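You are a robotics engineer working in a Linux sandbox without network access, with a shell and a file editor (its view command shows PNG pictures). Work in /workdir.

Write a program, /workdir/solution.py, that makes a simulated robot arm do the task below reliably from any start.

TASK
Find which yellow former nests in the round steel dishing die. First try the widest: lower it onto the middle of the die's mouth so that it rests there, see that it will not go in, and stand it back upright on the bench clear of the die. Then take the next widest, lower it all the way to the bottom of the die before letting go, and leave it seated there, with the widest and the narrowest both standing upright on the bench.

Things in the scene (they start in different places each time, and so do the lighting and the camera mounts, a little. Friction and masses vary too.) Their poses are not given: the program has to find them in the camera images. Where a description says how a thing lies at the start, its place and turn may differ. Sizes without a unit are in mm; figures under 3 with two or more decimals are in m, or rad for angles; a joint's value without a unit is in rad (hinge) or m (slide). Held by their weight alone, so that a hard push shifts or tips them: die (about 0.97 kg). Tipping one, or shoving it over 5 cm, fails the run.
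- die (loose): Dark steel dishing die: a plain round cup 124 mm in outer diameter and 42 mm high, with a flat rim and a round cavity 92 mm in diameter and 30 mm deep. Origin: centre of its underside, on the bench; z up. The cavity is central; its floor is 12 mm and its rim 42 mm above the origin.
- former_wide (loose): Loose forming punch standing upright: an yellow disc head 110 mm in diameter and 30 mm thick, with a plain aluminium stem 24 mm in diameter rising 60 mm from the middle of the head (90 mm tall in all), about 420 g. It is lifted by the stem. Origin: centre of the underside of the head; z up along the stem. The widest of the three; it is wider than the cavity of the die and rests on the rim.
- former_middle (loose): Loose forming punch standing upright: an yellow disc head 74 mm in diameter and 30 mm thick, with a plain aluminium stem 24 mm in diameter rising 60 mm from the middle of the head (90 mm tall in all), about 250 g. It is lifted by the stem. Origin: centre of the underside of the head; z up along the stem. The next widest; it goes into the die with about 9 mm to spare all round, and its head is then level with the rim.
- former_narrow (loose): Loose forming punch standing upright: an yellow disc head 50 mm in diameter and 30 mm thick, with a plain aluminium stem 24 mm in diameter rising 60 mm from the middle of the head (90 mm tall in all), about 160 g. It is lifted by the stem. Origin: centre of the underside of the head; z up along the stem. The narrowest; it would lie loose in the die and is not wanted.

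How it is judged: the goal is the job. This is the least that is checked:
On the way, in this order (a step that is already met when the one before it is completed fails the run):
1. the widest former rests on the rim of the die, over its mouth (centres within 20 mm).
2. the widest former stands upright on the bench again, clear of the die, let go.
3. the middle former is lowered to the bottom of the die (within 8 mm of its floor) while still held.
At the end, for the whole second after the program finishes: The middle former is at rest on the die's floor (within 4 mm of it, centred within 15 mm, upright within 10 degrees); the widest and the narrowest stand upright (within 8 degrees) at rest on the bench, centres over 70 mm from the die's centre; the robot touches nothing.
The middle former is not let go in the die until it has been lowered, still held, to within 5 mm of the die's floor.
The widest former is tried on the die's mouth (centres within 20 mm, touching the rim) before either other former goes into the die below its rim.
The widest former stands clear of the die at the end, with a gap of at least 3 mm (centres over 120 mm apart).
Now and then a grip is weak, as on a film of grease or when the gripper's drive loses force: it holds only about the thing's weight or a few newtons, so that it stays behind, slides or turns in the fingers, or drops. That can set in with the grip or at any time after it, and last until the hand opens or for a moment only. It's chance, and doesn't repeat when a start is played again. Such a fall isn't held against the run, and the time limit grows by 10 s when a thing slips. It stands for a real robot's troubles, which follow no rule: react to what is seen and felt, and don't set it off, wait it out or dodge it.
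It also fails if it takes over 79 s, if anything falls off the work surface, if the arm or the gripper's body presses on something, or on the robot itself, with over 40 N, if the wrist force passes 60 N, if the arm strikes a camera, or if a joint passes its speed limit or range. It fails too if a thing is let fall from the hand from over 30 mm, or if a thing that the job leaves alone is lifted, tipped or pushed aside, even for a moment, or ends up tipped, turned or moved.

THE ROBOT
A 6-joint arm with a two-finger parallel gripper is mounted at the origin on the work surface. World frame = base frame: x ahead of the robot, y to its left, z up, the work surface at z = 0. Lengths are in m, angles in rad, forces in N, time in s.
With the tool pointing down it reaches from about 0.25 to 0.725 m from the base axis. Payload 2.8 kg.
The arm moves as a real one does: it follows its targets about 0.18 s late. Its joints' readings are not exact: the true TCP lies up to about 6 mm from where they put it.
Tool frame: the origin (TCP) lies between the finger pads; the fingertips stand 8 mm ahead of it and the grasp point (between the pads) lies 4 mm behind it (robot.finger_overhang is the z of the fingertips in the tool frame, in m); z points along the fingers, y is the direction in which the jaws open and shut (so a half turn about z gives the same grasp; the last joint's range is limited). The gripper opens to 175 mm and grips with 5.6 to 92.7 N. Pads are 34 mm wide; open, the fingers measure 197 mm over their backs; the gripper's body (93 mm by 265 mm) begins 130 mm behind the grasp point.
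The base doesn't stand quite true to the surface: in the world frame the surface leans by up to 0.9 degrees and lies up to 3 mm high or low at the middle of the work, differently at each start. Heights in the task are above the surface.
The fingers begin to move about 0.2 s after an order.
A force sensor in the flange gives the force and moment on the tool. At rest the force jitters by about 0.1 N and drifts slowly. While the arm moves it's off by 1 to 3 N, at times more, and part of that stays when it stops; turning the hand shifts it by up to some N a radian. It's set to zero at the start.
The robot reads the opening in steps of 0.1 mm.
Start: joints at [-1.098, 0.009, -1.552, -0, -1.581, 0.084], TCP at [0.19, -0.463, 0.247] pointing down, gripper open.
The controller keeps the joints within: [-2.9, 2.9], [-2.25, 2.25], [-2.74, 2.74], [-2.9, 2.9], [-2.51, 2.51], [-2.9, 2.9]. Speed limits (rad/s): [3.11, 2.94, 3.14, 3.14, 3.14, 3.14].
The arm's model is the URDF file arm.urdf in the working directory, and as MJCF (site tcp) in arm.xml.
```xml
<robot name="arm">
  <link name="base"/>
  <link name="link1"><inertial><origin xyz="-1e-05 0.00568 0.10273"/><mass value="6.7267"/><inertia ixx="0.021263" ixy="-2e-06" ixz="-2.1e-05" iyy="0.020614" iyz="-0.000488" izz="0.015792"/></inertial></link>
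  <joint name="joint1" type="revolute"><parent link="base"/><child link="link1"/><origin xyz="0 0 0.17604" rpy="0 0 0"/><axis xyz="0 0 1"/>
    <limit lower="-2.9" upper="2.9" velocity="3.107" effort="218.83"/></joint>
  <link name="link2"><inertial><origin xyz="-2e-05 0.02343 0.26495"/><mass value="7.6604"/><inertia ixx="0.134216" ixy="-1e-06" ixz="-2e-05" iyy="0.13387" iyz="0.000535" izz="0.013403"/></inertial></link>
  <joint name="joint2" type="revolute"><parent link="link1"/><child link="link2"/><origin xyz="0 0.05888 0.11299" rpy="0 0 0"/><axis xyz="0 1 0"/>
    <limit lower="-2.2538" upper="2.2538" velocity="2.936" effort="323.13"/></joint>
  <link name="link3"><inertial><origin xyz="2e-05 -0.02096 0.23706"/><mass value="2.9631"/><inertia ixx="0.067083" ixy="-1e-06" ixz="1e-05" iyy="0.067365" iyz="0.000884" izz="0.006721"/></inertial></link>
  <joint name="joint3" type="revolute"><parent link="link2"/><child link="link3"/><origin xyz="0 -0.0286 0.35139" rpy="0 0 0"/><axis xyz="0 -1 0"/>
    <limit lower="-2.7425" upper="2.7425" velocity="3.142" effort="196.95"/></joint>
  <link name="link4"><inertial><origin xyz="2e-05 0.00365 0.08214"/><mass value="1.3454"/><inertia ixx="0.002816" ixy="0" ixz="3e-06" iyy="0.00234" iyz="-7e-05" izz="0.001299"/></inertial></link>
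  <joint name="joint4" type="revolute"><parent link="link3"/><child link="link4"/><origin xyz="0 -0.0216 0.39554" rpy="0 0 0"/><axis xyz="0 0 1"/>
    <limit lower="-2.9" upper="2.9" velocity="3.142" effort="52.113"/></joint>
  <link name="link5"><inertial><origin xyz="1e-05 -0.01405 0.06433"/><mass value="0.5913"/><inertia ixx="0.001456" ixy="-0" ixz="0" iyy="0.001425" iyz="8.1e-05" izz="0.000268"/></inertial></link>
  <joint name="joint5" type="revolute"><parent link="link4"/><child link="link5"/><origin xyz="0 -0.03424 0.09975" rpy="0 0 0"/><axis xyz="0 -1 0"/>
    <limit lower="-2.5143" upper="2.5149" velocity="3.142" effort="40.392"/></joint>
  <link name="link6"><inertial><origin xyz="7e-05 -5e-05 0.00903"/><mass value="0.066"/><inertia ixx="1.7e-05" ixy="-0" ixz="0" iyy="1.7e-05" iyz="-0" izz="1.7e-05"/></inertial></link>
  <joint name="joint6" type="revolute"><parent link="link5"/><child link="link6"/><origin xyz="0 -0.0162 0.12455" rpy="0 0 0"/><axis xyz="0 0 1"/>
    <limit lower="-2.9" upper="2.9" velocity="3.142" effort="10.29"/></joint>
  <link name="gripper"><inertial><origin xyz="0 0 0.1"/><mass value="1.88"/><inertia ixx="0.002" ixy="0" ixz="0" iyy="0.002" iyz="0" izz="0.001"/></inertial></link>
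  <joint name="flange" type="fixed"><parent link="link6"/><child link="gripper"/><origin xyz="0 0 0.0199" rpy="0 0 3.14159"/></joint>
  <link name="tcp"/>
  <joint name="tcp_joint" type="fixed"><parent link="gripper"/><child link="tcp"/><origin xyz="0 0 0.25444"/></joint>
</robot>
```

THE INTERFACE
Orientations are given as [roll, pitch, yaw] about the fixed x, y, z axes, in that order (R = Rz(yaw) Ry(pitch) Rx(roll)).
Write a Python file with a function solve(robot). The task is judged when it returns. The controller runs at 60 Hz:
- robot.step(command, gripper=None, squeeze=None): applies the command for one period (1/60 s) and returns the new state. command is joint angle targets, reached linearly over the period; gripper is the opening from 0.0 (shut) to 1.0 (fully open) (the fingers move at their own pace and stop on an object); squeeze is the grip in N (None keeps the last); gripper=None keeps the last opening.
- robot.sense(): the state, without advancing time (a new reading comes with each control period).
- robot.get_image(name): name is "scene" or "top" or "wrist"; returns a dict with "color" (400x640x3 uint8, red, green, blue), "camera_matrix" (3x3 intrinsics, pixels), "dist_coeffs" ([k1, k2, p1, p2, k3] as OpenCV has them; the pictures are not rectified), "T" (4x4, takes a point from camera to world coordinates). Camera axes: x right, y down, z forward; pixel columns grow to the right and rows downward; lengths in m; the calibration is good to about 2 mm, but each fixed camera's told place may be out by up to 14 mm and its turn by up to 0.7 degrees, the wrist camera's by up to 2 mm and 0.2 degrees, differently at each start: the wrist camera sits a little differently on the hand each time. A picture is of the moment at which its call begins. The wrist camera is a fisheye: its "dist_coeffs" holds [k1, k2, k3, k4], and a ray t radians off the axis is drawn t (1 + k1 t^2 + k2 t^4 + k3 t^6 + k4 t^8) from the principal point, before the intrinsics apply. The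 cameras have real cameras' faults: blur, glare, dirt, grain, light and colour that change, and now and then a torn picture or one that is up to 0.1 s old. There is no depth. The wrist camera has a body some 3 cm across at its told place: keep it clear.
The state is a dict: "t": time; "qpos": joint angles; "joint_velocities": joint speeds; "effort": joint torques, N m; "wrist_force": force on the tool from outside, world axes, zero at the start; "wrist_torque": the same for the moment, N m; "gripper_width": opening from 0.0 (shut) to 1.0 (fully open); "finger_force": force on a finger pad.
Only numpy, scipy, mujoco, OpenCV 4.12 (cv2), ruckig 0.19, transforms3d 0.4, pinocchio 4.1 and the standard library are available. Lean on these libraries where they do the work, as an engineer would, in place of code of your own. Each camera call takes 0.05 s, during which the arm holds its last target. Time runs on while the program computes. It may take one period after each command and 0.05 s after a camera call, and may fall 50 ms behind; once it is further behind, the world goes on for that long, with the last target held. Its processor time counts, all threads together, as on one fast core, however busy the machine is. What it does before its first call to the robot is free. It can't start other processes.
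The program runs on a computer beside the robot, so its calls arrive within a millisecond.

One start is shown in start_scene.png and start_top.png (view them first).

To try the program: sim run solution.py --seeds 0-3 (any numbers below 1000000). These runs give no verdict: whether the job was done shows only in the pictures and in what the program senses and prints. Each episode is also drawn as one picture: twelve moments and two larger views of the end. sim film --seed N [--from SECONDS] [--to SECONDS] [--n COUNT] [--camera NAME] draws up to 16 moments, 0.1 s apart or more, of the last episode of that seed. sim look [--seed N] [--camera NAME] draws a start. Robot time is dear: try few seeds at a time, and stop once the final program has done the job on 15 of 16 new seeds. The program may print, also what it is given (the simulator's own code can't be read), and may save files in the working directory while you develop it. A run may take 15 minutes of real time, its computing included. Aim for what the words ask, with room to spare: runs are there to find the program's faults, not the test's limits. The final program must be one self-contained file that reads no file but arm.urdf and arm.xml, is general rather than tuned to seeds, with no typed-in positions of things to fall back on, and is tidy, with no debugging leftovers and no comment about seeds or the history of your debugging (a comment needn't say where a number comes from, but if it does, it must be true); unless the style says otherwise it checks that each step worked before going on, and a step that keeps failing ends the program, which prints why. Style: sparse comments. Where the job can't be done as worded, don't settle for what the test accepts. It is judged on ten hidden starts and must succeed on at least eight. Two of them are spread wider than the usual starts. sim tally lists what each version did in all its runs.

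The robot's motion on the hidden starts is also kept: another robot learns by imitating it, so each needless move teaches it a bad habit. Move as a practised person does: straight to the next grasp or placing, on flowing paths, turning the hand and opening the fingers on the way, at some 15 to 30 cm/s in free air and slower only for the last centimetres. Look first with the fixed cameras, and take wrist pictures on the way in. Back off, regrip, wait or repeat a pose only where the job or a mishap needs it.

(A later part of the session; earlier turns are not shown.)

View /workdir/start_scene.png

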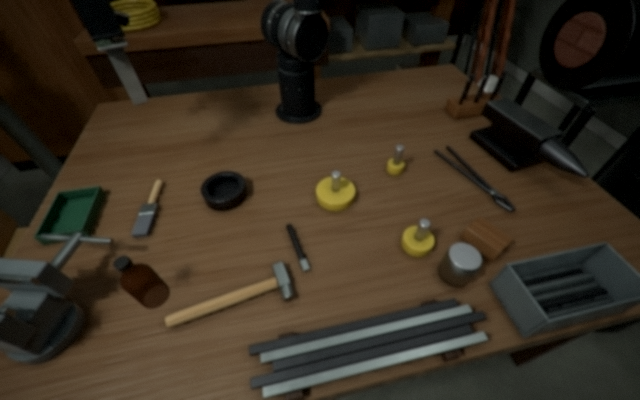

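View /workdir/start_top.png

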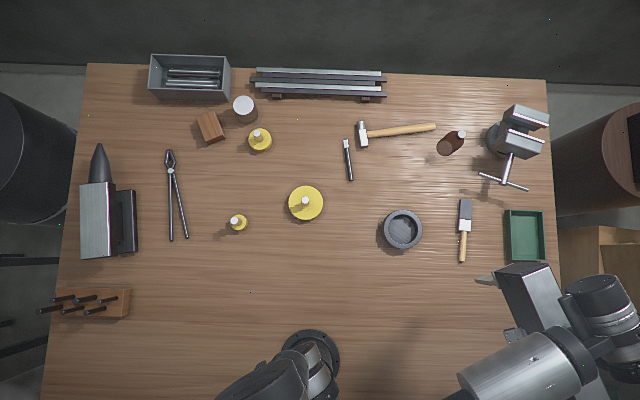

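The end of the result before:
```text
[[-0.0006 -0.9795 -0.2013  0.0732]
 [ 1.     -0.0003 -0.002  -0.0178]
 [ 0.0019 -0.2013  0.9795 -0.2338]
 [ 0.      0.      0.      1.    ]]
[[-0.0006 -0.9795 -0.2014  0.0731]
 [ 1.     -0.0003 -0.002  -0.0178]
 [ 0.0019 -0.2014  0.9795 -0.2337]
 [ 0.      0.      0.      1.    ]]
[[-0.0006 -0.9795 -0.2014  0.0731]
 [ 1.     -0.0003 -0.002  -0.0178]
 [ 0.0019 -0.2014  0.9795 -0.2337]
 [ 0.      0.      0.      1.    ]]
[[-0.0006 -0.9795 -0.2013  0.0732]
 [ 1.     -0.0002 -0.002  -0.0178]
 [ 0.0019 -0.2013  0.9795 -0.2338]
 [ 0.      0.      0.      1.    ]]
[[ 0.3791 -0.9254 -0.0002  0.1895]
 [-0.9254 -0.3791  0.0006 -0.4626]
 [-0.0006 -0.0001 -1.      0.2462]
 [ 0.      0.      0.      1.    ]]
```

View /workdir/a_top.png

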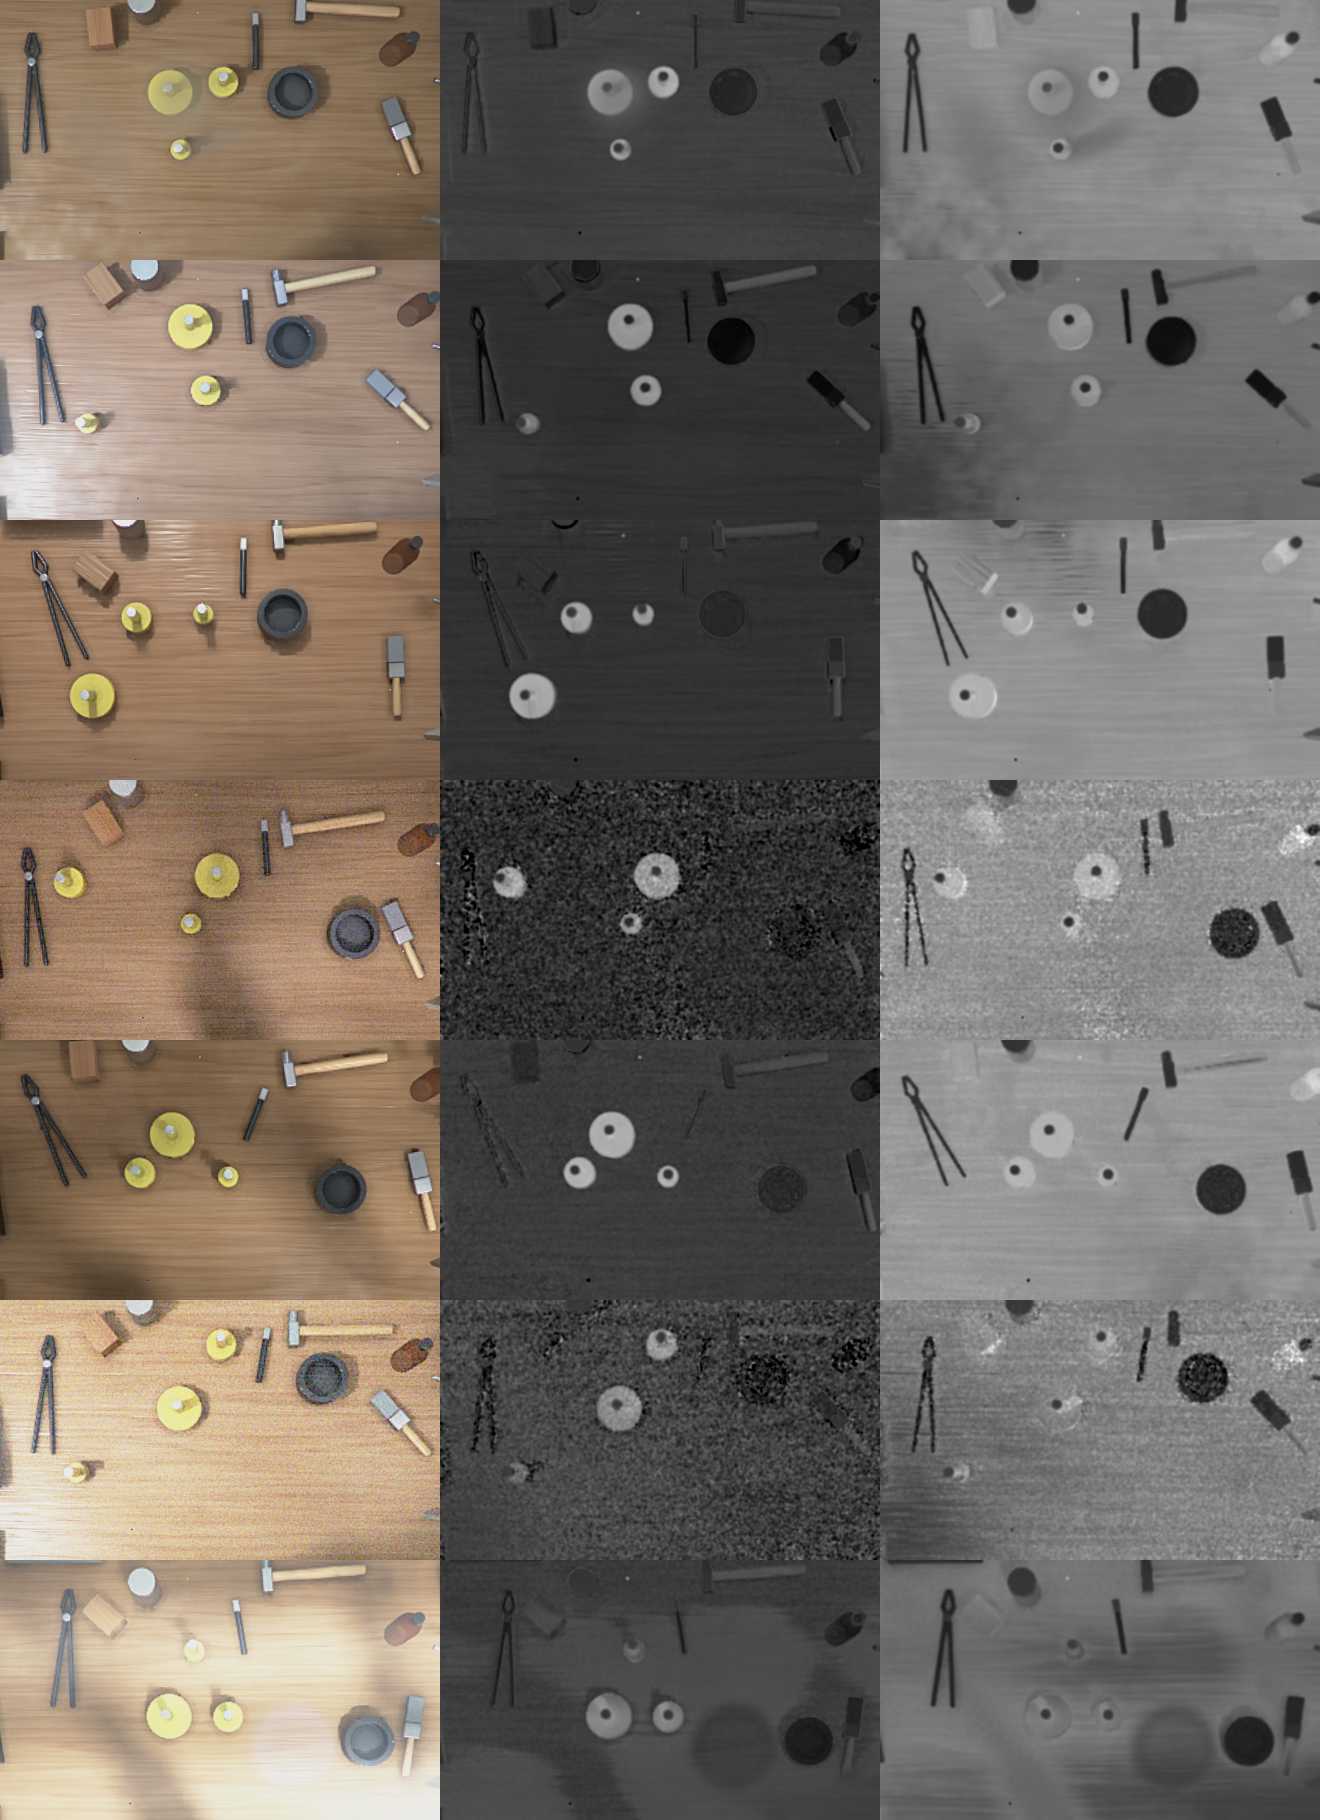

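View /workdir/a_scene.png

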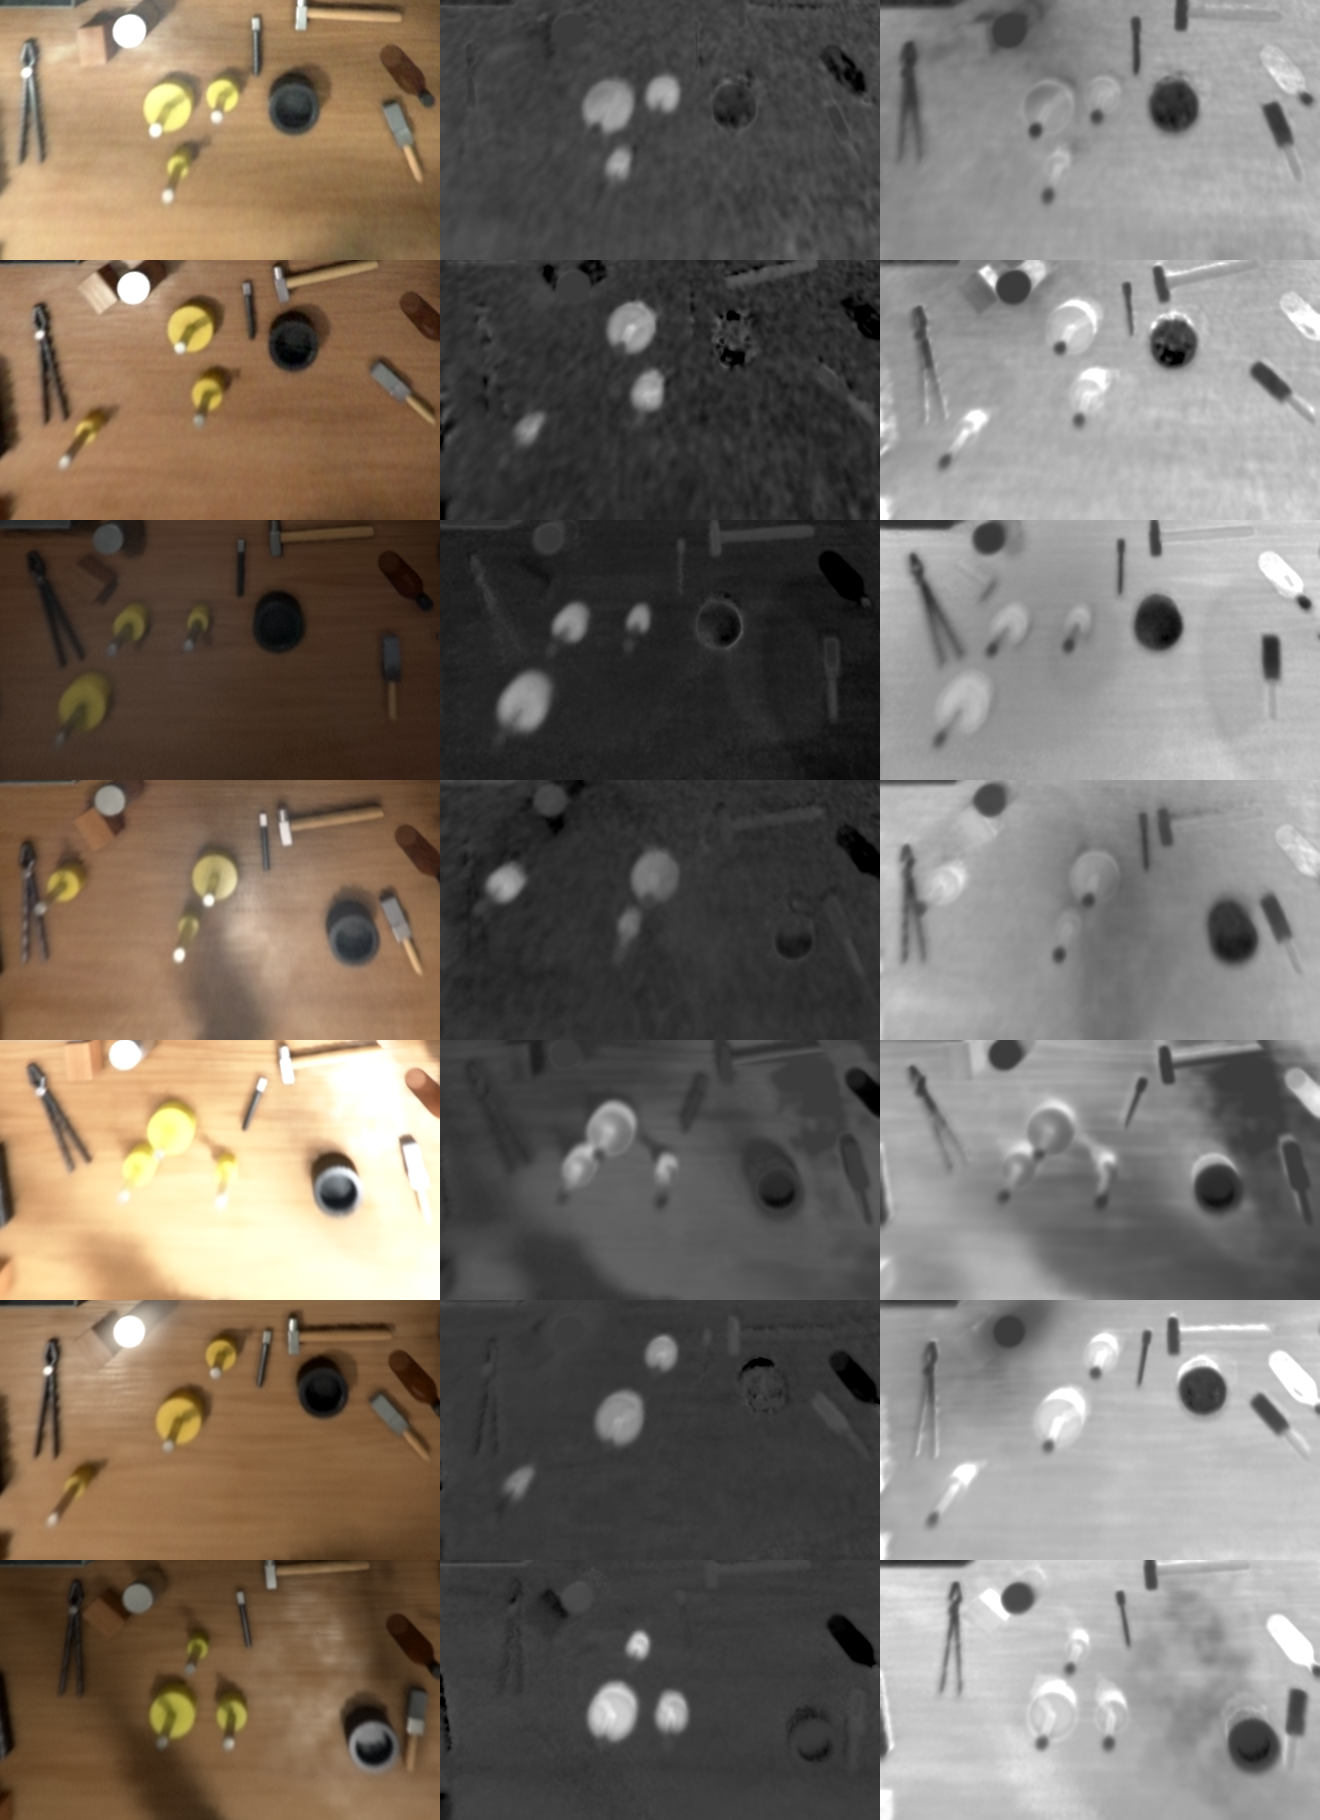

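```bash
cd /workdir; cat > t2.py <<'E'
import pickle,glob,cv2,numpy as np,mujoco
np.set_printoptions(precision=4,suppress=True)
D=[pickle.load(open(f,'rb')) for f in sorted(glob.glob('data/c*.pkl'))]
m=mujoco.MjModel.from_xml_path('arm.xml');d=mujoco.MjData(m)
out=[]
for x in [D[5],D[11]]:
    d.qpos[:]=x['s']['qpos'];mujoco.mj_kinematics(m,d)
    T=np.eye(4);T[:3,:3]=d.site_xmat[0].reshape(3,3);T[:3,3]=d.site_xpos[0]
    im=x['wrist'][0];C=np.linalg.inv(im['T'])@T
    I=cv2.resize(im['color'][150:330,:,::-1],None,fx=3,fy=3,interpolation=cv2.INTER_CUBIC)
    I=(255*(I/255.)**.6).astype('u1')
    def dr(P,c):
        uv=cv2.fisheye.projectPoints((np.array(P)@C[:3,:3].T+C[:3,3])[None],np.zeros(3),np.zeros(3),im['camera_matrix'],im['dist_coeffs'])[0][0]
        for u,v in uv: cv2.circle(I,(int(u*3+1),int((v-150)*3+1)),2,c,-1)
    dr([[a,s*b,z] for a in(-.017,.017) for s in(-1,1) for b in(.0875,.0985) for z in np.arange(.008,-.135,-.02)],(0,0,255))
    dr([[.0465,y,-.134] for y in np.linspace(-.1325,.1325,15)],(0,255,0))
    out.append(I)
cv2.imwrite('a.png',np.vstack(out))
def ray(im,uv):
    p=cv2.undistortPoints(np.array([[uv]],float),im['camera_matrix'],im['dist_coeffs'])[0,0];r=im['T'][:3,:3]@[*p,1];return im['T'][:3,3],r/np.linalg.norm(r)
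def tri(x,a,b):
    A=0;B=0
    for o,r in(ray(x['top'][0],a),ray(x['scene'][0],b)):
        M=np.eye(3)-np.outer(r,r);A=A+M;B=B+M@o
    return np.linalg.solve(A,B)
print('tin',tri(D[0],(254,110),(435,261)),'stem',tri(D[0],(274,176),(376,193)),'bottle',tri(D[0],(463,135),(124,254)))
print('tin',tri(D[3],(254,123),(435,248)),'stem',tri(D[3],(289,186),(357,190)))
print('tin',tri(D[4],(257,111),(436,259)),'stem',tri(D[4],(290,149),(370,219)))
E
python t2.py
```

View /workdir/a.png

```text
tin [0.7684 0.1796 0.1039] stem [0.5607 0.1164 0.1143] bottle [ 0.6645 -0.4306  0.1578]
tin [0.734  0.2101 0.044 ] stem [0.5224 0.095  0.0618]
tin [0.7628 0.1801 0.0748] stem [0.6342 0.0737 0.0834]
```

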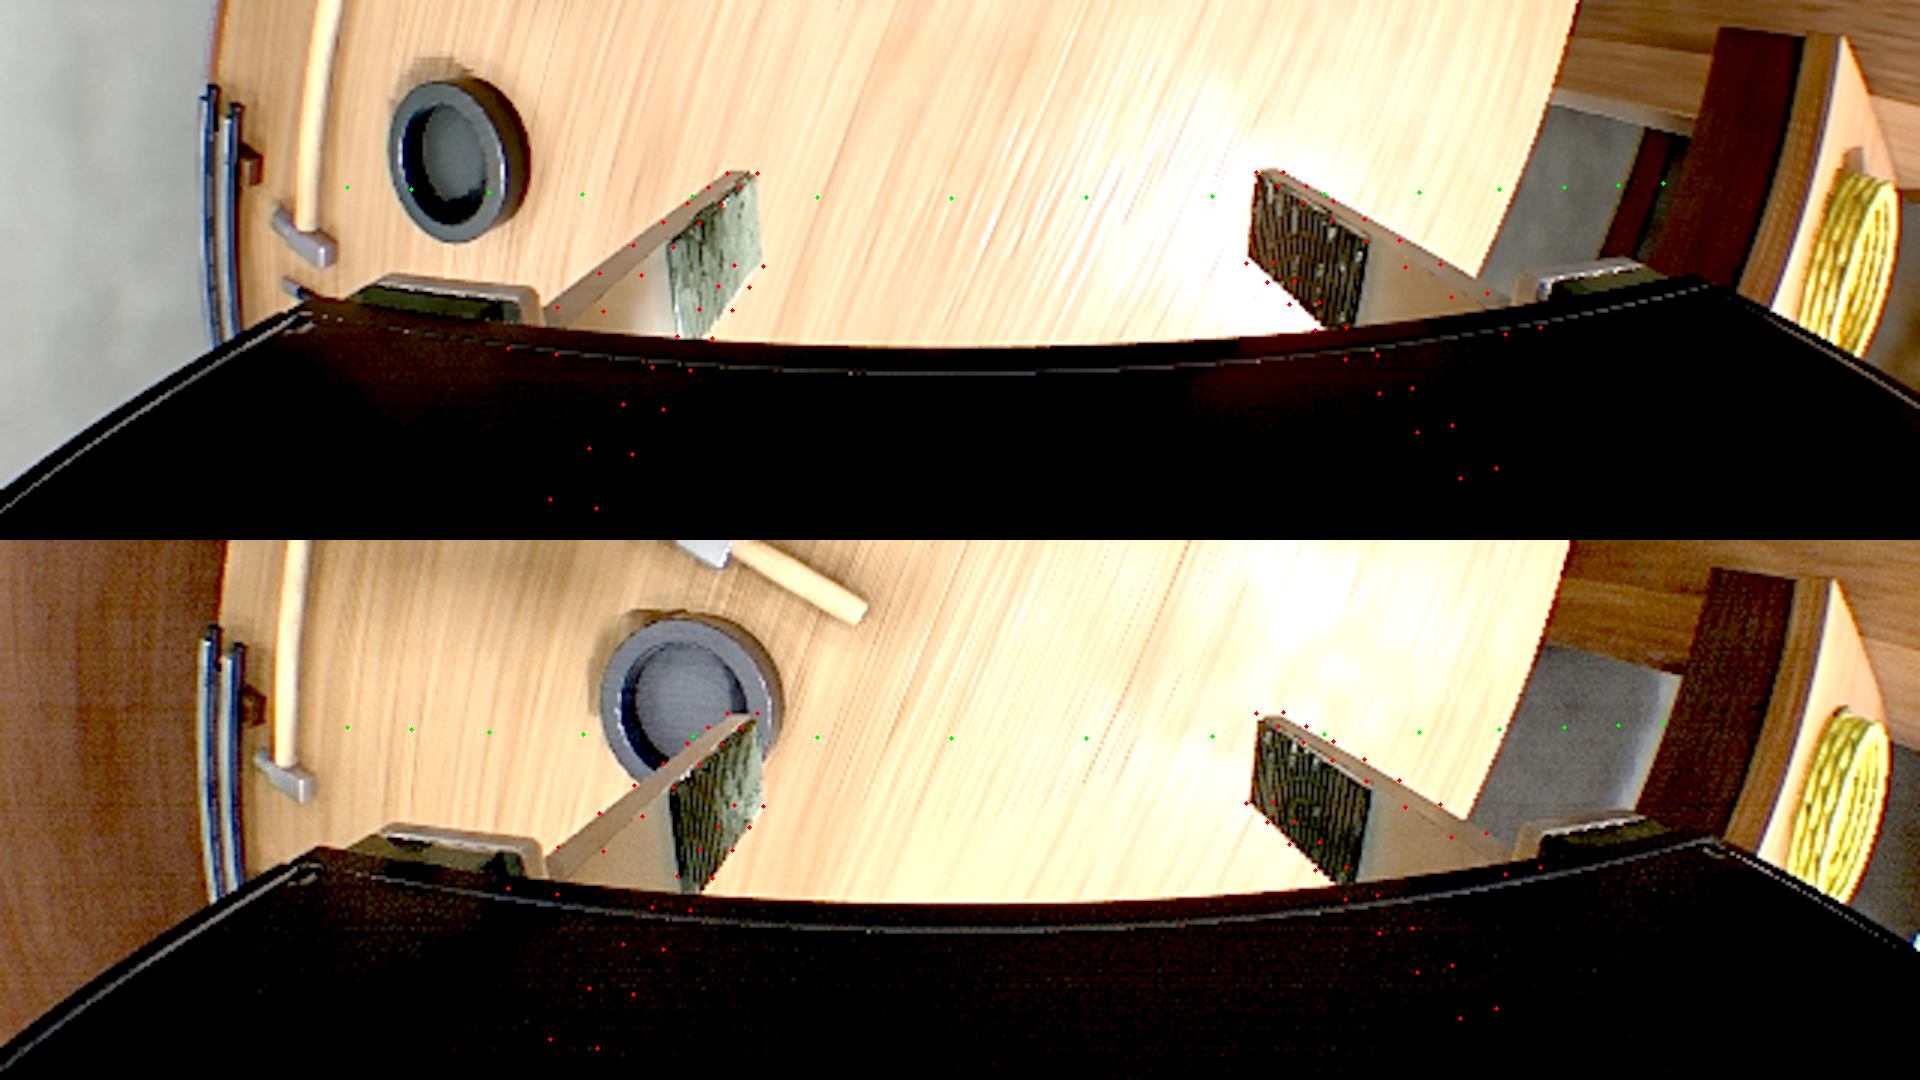

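```bash
cd /workdir; cat > solution.py <<'E'
"""Try the widest former on the dishing die, stand it back, then seat the middle one."""
from collections import deque, namedtuple

import cv2
import mujoco
import numpy as np
from ruckig import InputParameter, Ruckig, Trajectory

cv2.setNumThreads(1)

Thing = namedtuple("Thing", "name radius height weight colour")
DIE = Thing("die", 0.062, 0.042, 9.5, "grey")
WIDE = Thing("widest former", 0.055, 0.030, 4.1, "yellow")
MIDDLE = Thing("middle former", 0.037, 0.030, 2.45, "yellow")
DIE_FLOOR = 0.012
STEM = 0.024
JAW_SPAN = 0.175

DT = 1 / 60
UP = np.array([0.0, 0.0, 1.0])
GRASP_Z = 0.056  # TCP above the underside of a held former
HOVER_Z = 0.130  # TCP height at which the fingers pass over the stems
CARRY_Z = 0.110  # height of a carried former's underside
OPENING = 0.075
SQUEEZE = 45.0


class Failure(Exception):
    pass


def colour_score(rgb, colour):
    r, g, b = rgb[..., 0], rgb[..., 1], rgb[..., 2]
    total = r + g + b + 30
    if colour == "yellow":
        return np.minimum(2 * g - r - b, r - b) / total
    return (b - r) / total


def compass(count):
    angles = np.arange(count) * 2 * np.pi / count
    return np.stack([np.cos(angles), np.sin(angles), np.zeros(count)], axis=1)


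def box(xs, ys, zs):
    return np.array([[x, y, z] for x in xs for y in ys for z in zs])


class View:
    def __init__(self, shot, fisheye=False):
        self.K, self.dist, self.fisheye = shot["camera_matrix"], shot["dist_coeffs"], fisheye
        self.R, self.eye = shot["T"][:3, :3], shot["T"][:3, 3]
        self.rgb = cv2.GaussianBlur(shot["color"].astype(np.float32), (0, 0), 0.9)
        self.visible = np.full(self.rgb.shape[:2], 255, np.uint8)

    def project(self, points):
        local = (points - self.eye) @ self.R
        xy = local[..., :2] / np.maximum(local[..., 2:], 1e-3)
        r2 = (xy ** 2).sum(-1, keepdims=True) + 1e-12
        if self.fisheye:
            angle = np.arctan(np.sqrt(r2))
            xy = xy * angle * np.polyval([*self.dist[::-1], 1], angle ** 2) / np.sqrt(r2)
        else:
            xy = xy * np.polyval([*self.dist[[4, 1, 0]], 1], np.minimum(r2, 2.0))
        return (xy * np.diag(self.K)[:2] + self.K[:2, 2]).astype(np.float32)

    def hide(self, points):
        hull = cv2.convexHull(np.round(self.project(points)).astype(np.int32))
        cv2.fillConvexPoly(self.visible, hull, 0)
        cv2.polylines(self.visible, [hull], True, 0, 5)

    def hide_hand(self, tcp, frame, width):
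        for side in (-1, 1):
            ys = side * (width / 2 + np.array([-0.001, 0.012, 0.06]))
            self.hide(box((-0.018, 0.018), ys[:2], (0.009, -0.05, -0.12)) @ frame.T + tcp)
            self.hide(box((-0.028, 0.028), ys[::2], (-0.105, -0.13)) @ frame.T + tcp)
        for x in np.tan(np.arange(-1.2, 1.2, 0.3)[:, None] + [0, 0.3]):
            self.hide(box(x, (0.245, 3.0), (1.0,)) @ self.R.T + self.eye)

    def hide_thing(self, thing, base):
        ring = base + (thing.radius + 0.002) * compass(24)
        self.hide(np.vstack([ring, ring + thing.height * UP]))

    def sample(self, points, colour):
        pixels = self.project(points)
        score = colour_score(cv2.remap(self.rgb, pixels, None, cv2.INTER_LINEAR), colour)
        return score, cv2.remap(self.visible, pixels, None, cv2.INTER_NEAREST) > 0

    def outline_map(self, thing, xs, ys, z=0.0):
        """How well the thing's silhouette fits at each node of a square grid."""
        cell = xs[1] - xs[0]
        level = z + thing.height / 2
        x, y = np.meshgrid(xs, ys)
        score, seen = self.sample(np.stack([x, y, np.full_like(x, level)], -1), thing.colour)
        score = np.where(seen, cv2.GaussianBlur(score, (0, 0), 0.002 / cell), np.nan)
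        lean = np.stack([x - self.eye[0], y - self.eye[1]], -1)
        lean = (lean * thing.height / 2 / (self.eye[2] - level) / cell).astype(np.float32)
        nodes = np.stack(np.meshgrid(np.arange(len(xs)), np.arange(len(ys))), -1).astype(np.float32)
        total = np.zeros_like(score)
        normals = compass(16)[:, :2].astype(np.float32)
        for normal in normals:
            centres = nodes + np.sign(lean @ normal)[..., None] * lean
            inner, outer = (
                cv2.remap(score, centres + normal * np.float32((thing.radius + gap) / cell), None,
                          cv2.INTER_NEAREST, borderValue=np.nan)
                for gap in (-0.006, 0.006))
            total += np.sqrt(np.fmax(inner - outer, 0))
        return (total / len(normals)) ** 2

    def search(self, thing, base, reach):
        offsets = np.arange(-1, 1, 0.003)
        offsets = offsets[np.abs(offsets) < reach + thing.radius + 0.02]
        fit = self.outline_map(thing, base[0] + offsets, base[1] + offsets, base[2])
        fit[np.hypot(*np.meshgrid(offsets, offsets)) > reach] = 0
        row, col = np.unravel_index(fit.argmax(), fit.shape)
        return base + [offsets[col], offsets[row], 0]

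    def fit(self, thing, base, slack=0.0007):
        """Fit the silhouette's edge. Returns base, radius and information on xy, or None."""
        normals = compass(72)
        design = np.column_stack([normals[:, :2], np.ones(len(normals))])
        base, radius = np.array(base, float), thing.radius
        for span in (0.009, 0.005):
            steps = np.arange(-span - 0.002, span + 0.0021, 0.0005)
            rim = base + radius * normals
            rim[((self.eye - rim) * normals).sum(1) < 0, 2] += thing.height
            score, seen = self.sample(rim[:, None] + steps[:, None] * normals[:, None], thing.colour)
            drop = score[:, :-8] - score[:, 8:]
            drop[~(seen[:, :-8] & seen[:, 8:])] = -1
            peak = drop.argmax(1).clip(1, drop.shape[1] - 2)
            before, at, after = (drop[np.arange(len(peak)), peak + k] for k in (-1, 0, 1))
            good = (at > 0.02) & (np.minimum(before, after) > 0) & (at >= np.maximum(before, after))
            if good.sum() < 14:
                return None
            good &= at > 0.3 * np.percentile(at[good], 75)
            edge = steps[4:-4][peak] + 0.00025 * (after - before) / np.maximum(2 * at - before - after, 1e-6)
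            shift = np.zeros(3)
            for scale in (0.004, 0.002, 0.0015, 0.001, 0.001):
                weight = good / (1 + ((edge - design @ shift) / scale) ** 2) ** 2 / 0.002 ** 2
                info = design.T @ (weight[:, None] * design) + np.diag([1.0, 1.0, slack ** -2])
                pull = np.array([0, 0, (thing.radius - radius) / slack ** 2])
                shift = np.linalg.solve(info, design.T @ (weight * edge) + pull)
            base[:2] += shift[:2]
            radius += shift[2]
        count = (good & (np.abs(edge - design @ shift) < 0.0012)).sum()
        if count < max(14, 0.45 * seen.all(1).sum()):
            return None
        return base, radius, np.linalg.inv(info)[:2, :2], count


def survey(views, things):
    """Places of the things on the bench, from the top and scene views."""
    xs, ys = np.arange(0.10, 0.86, 0.004), np.arange(-0.62, 0.62, 0.004)
    grid = np.stack(np.meshgrid(xs, ys), -1)
    free = np.abs(np.linalg.norm(grid, axis=-1) - 0.5) < 0.28
    places = {}
    for thing in things:
        maps = [view.outline_map(thing, xs, ys) * free for view in views]
        maps = [fit / max(fit.max(), 0.08) for fit in maps]
        spread = [cv2.dilate(fit, np.ones((17, 17), np.uint8)) for fit in maps]
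        votes = np.stack([maps[0] + spread[1], 0.6 * maps[1] + spread[0]])
        camera, row, col = np.unravel_index(votes.argmax(), votes.shape)
        if maps[0][row, col] + spread[1][row, col] < 0.5:
            raise Failure(f"cannot find the {thing.name}")
        base = np.append(grid[row, col], 0.0)
        found = views[camera].fit(thing, base)
        places[thing] = (found[0] if found else base)[:2]
        free &= np.linalg.norm(grid - places[thing], axis=-1) > thing.radius + 0.02
    return places
E
cat > t3.py <<'E'
import pickle,glob,cv2,numpy as np,time
from solution import *
np.set_printoptions(precision=3,suppress=True)
D=[pickle.load(open(f,'rb')) for f in sorted(glob.glob('data/c*.pkl'))]
xs, ys = np.arange(0.10, 0.86, 0.004), np.arange(-0.62, 0.62, 0.004)
grid = np.stack(np.meshgrid(xs, ys), -1)
for x in D:
    t=time.process_time();V=[View(x['top'][0]),View(x['scene'][0])];p=survey(V,[DIE,WIDE,MIDDLE]);print('t %.2f'%(time.process_time()-t))
    for th in p:
        s=''
        for v in V:
            m=v.outline_map(th,xs,ys)*(np.abs(np.linalg.norm(grid, axis=-1) - 0.5) < 0.28);near=np.linalg.norm(grid-p[th],axis=-1)<.06
            s+=' | %.3f vs %.3f'%(m[near].max(),m[~near].max())+str(grid[near][m[near].argmax()]-p[th])
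        f=V[0].fit(th,np.append(p[th],0))
        print(' ',th.name[:3],p[th],s,f and (round(f[1],4),f[3]))
E
python t3.py
```

```text
t 0.17
  die [ 0.573 -0.183]  | 0.121 vs 0.018[-0.001 -0.001] | 0.065 vs 0.036[-0.041 -0.001] (np.float64(0.0617), np.int64(37))
  wid [0.571 0.126]  | 0.078 vs 0.016[0.001 0.002] | 0.055 vs 0.016[-0.035  0.006] (np.float64(0.0545), np.int64(50))
  mid [ 0.596 -0.008]  | 0.132 vs 0.019[-0. -0.] | 0.066 vs 0.036[-0.036  0.004] (np.float64(0.0369), np.int64(63))
t 0.15
  die [ 0.516 -0.24 ]  | 0.118 vs 0.026[0. 0.] | 0.052 vs 0.018[-0.028  0.012] None
  wid [0.485 0.179]  | 0.131 vs 0.012[-0.001  0.001] | 0.074 vs 0.015[-0.001  0.009] (np.float64(0.0548), np.int64(57))
  mid [0.68  0.175]  | 0.083 vs 0.028[0.    0.001] | 0.079 vs 0.044[-0.004  0.009] (np.float64(0.0366), np.int64(45))
t 0.14
  die [ 0.412 -0.256]  | 0.151 vs 0.041[0. 0.] | 0.044 vs 0.030[-0.04   0.008] None
  wid [0.623 0.041]  | 0.143 vs 0.029[ 0.001 -0.001] | 0.098 vs 0.017[-0.019  0.007] (np.float64(0.0553), np.int64(41))
  mid [0.352 0.354]  | 0.113 vs 0.043[-0.     0.002] | 0.060 vs 0.043[-0.02   0.006] (np.float64(0.0372), np.int64(44))
t 0.13
  die [ 0.553 -0.09 ]  | 0.134 vs 0.020[ 0.003 -0.002] | 0.066 vs 0.023[ 0.015 -0.022] (np.float64(0.0606), np.int64(45))
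  wid [0.523 0.103]  | 0.106 vs 0.014[0.001 0.001] | 0.044 vs 0.013[ 0.013 -0.019] (np.float64(0.0556), np.int64(63))
  mid [0.384 0.178]  | 0.099 vs 0.037[-0.     0.002] | 0.047 vs 0.025[ 0.008 -0.018] (np.float64(0.0372), np.int64(63))
t 0.15
  die [ 0.596 -0.176]  | 0.095 vs 0.018[0. 0.] | 0.066 vs 0.033[-0.016 -0.008] None
  wid [0.635 0.075]  | 0.128 vs 0.016[0.001 0.001] | 0.076 vs 0.024[-0.007 -0.003] (np.float64(0.0547), np.int64(55))
  mid [0.475 0.036]  | 0.129 vs 0.035[ 0.001 -0.   ] | 0.078 vs 0.051[-0.007 -0.004] (np.float64(0.0369), np.int64(68))
t 0.15
  die [ 0.54  -0.292]  | 0.098 vs 0.029[0. 0.] | 0.049 vs 0.022[-0.02  -0.012] None
  wid [ 0.536 -0.056]  | 0.134 vs 0.015[-0.  0.] | 0.034 vs 0.013[-0.02  -0.004] (np.float64(0.0549), np.int64(70))
  mid [0.417 0.396]  | 0.112 vs 0.028[-0.001  0.004] | 0.054 vs 0.028[-0.029  0.008] (np.float64(0.0367), np.int64(53))
t 0.15
  die [ 0.569 -0.157]  | 0.127 vs 0.019[-0.001  0.001] | 0.078 vs 0.028[-0.029  0.017] None
  wid [0.361 0.32 ]  | 0.147 vs 0.017[-0.001  0.   ] | 0.057 vs 0.023[-0.025  0.024] (np.float64(0.0548), np.int64(46))
  mid [0.558 0.211]  | 0.128 vs 0.036[0.002 0.001] | 0.060 vs 0.031[-0.018  0.017] (np.float64(0.0361), np.int64(55))
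t 0.15
  die [ 0.416 -0.336]  | 0.131 vs 0.037[0. 0.] | 0.061 vs 0.020[0.004 0.008] None
  wid [0.561 0.008]  | 0.140 vs 0.030[ 0.003 -0.   ] | 0.038 vs 0.017[-0.005  0.008] (np.float64(0.0556), np.int64(51))
  mid [0.545 0.377]  | 0.120 vs 0.050[-0.001  0.003] | 0.064 vs 0.035[-0.005  0.015] (np.float64(0.0374), np.int64(43))
t 0.14
  die [ 0.428 -0.3  ]  | 0.123 vs 0.024[0. 0.] | 0.025 vs 0.020[-0.024  0.   ] None
  wid [0.564 0.121]  | 0.138 vs 0.021[ 0.    -0.001] | 0.052 vs 0.017[0.012 0.003] (np.float64(0.0558), np.int64(65))
  mid [0.469 0.202]  | 0.149 vs 0.034[-0.001  0.002] | 0.043 vs 0.037[0.015 0.006] (np.float64(0.0374), np.int64(67))
t 0.14
  die [ 0.602 -0.251]  | 0.124 vs 0.029[ 0.002 -0.001] | 0.064 vs 0.027[-0.042 -0.009] (np.float64(0.0615), np.int64(36))
  wid [0.53  0.102]  | 0.097 vs 0.026[-0.002  0.002] | 0.059 vs 0.016[-0.03   0.002] (np.float64(0.0549), np.int64(51))
  mid [ 0.69  -0.002]  | 0.111 vs 0.040[0.002 0.002] | 0.068 vs 0.028[-0.026 -0.002] (np.float64(0.0366), np.int64(36))
t 0.15
  die [ 0.554 -0.207]  | 0.114 vs 0.024[ 0.002 -0.001] | 0.052 vs 0.017[-0.018  0.003] (np.float64(0.0606), np.int64(44))
  wid [0.628 0.198]  | 0.159 vs 0.018[0.    0.002] | 0.044 vs 0.018[-0.004  0.01 ] (np.float64(0.0553), np.int64(52))
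  mid [0.362 0.358]  | 0.120 vs 0.043[0.002 0.002] | 0.062 vs 0.053[-0.006  0.018] (np.float64(0.0371), np.int64(60))
t 0.14
  die [ 0.348 -0.365]  | 0.067 vs 0.014[ 0.    -0.003] | 0.046 vs 0.025[-0.008 -0.019] (np.float64(0.0613), np.int64(42))
  wid [0.411 0.128]  | 0.072 vs 0.013[ 0.001 -0.   ] | 0.100 vs 0.017[ 0.005 -0.004] (np.float64(0.0555), np.int64(68))
  mid [ 0.409 -0.019]  | 0.078 vs 0.033[-0.001 -0.001] | 0.081 vs 0.043[ 0.007 -0.009] (np.float64(0.0375), np.int64(72))
```

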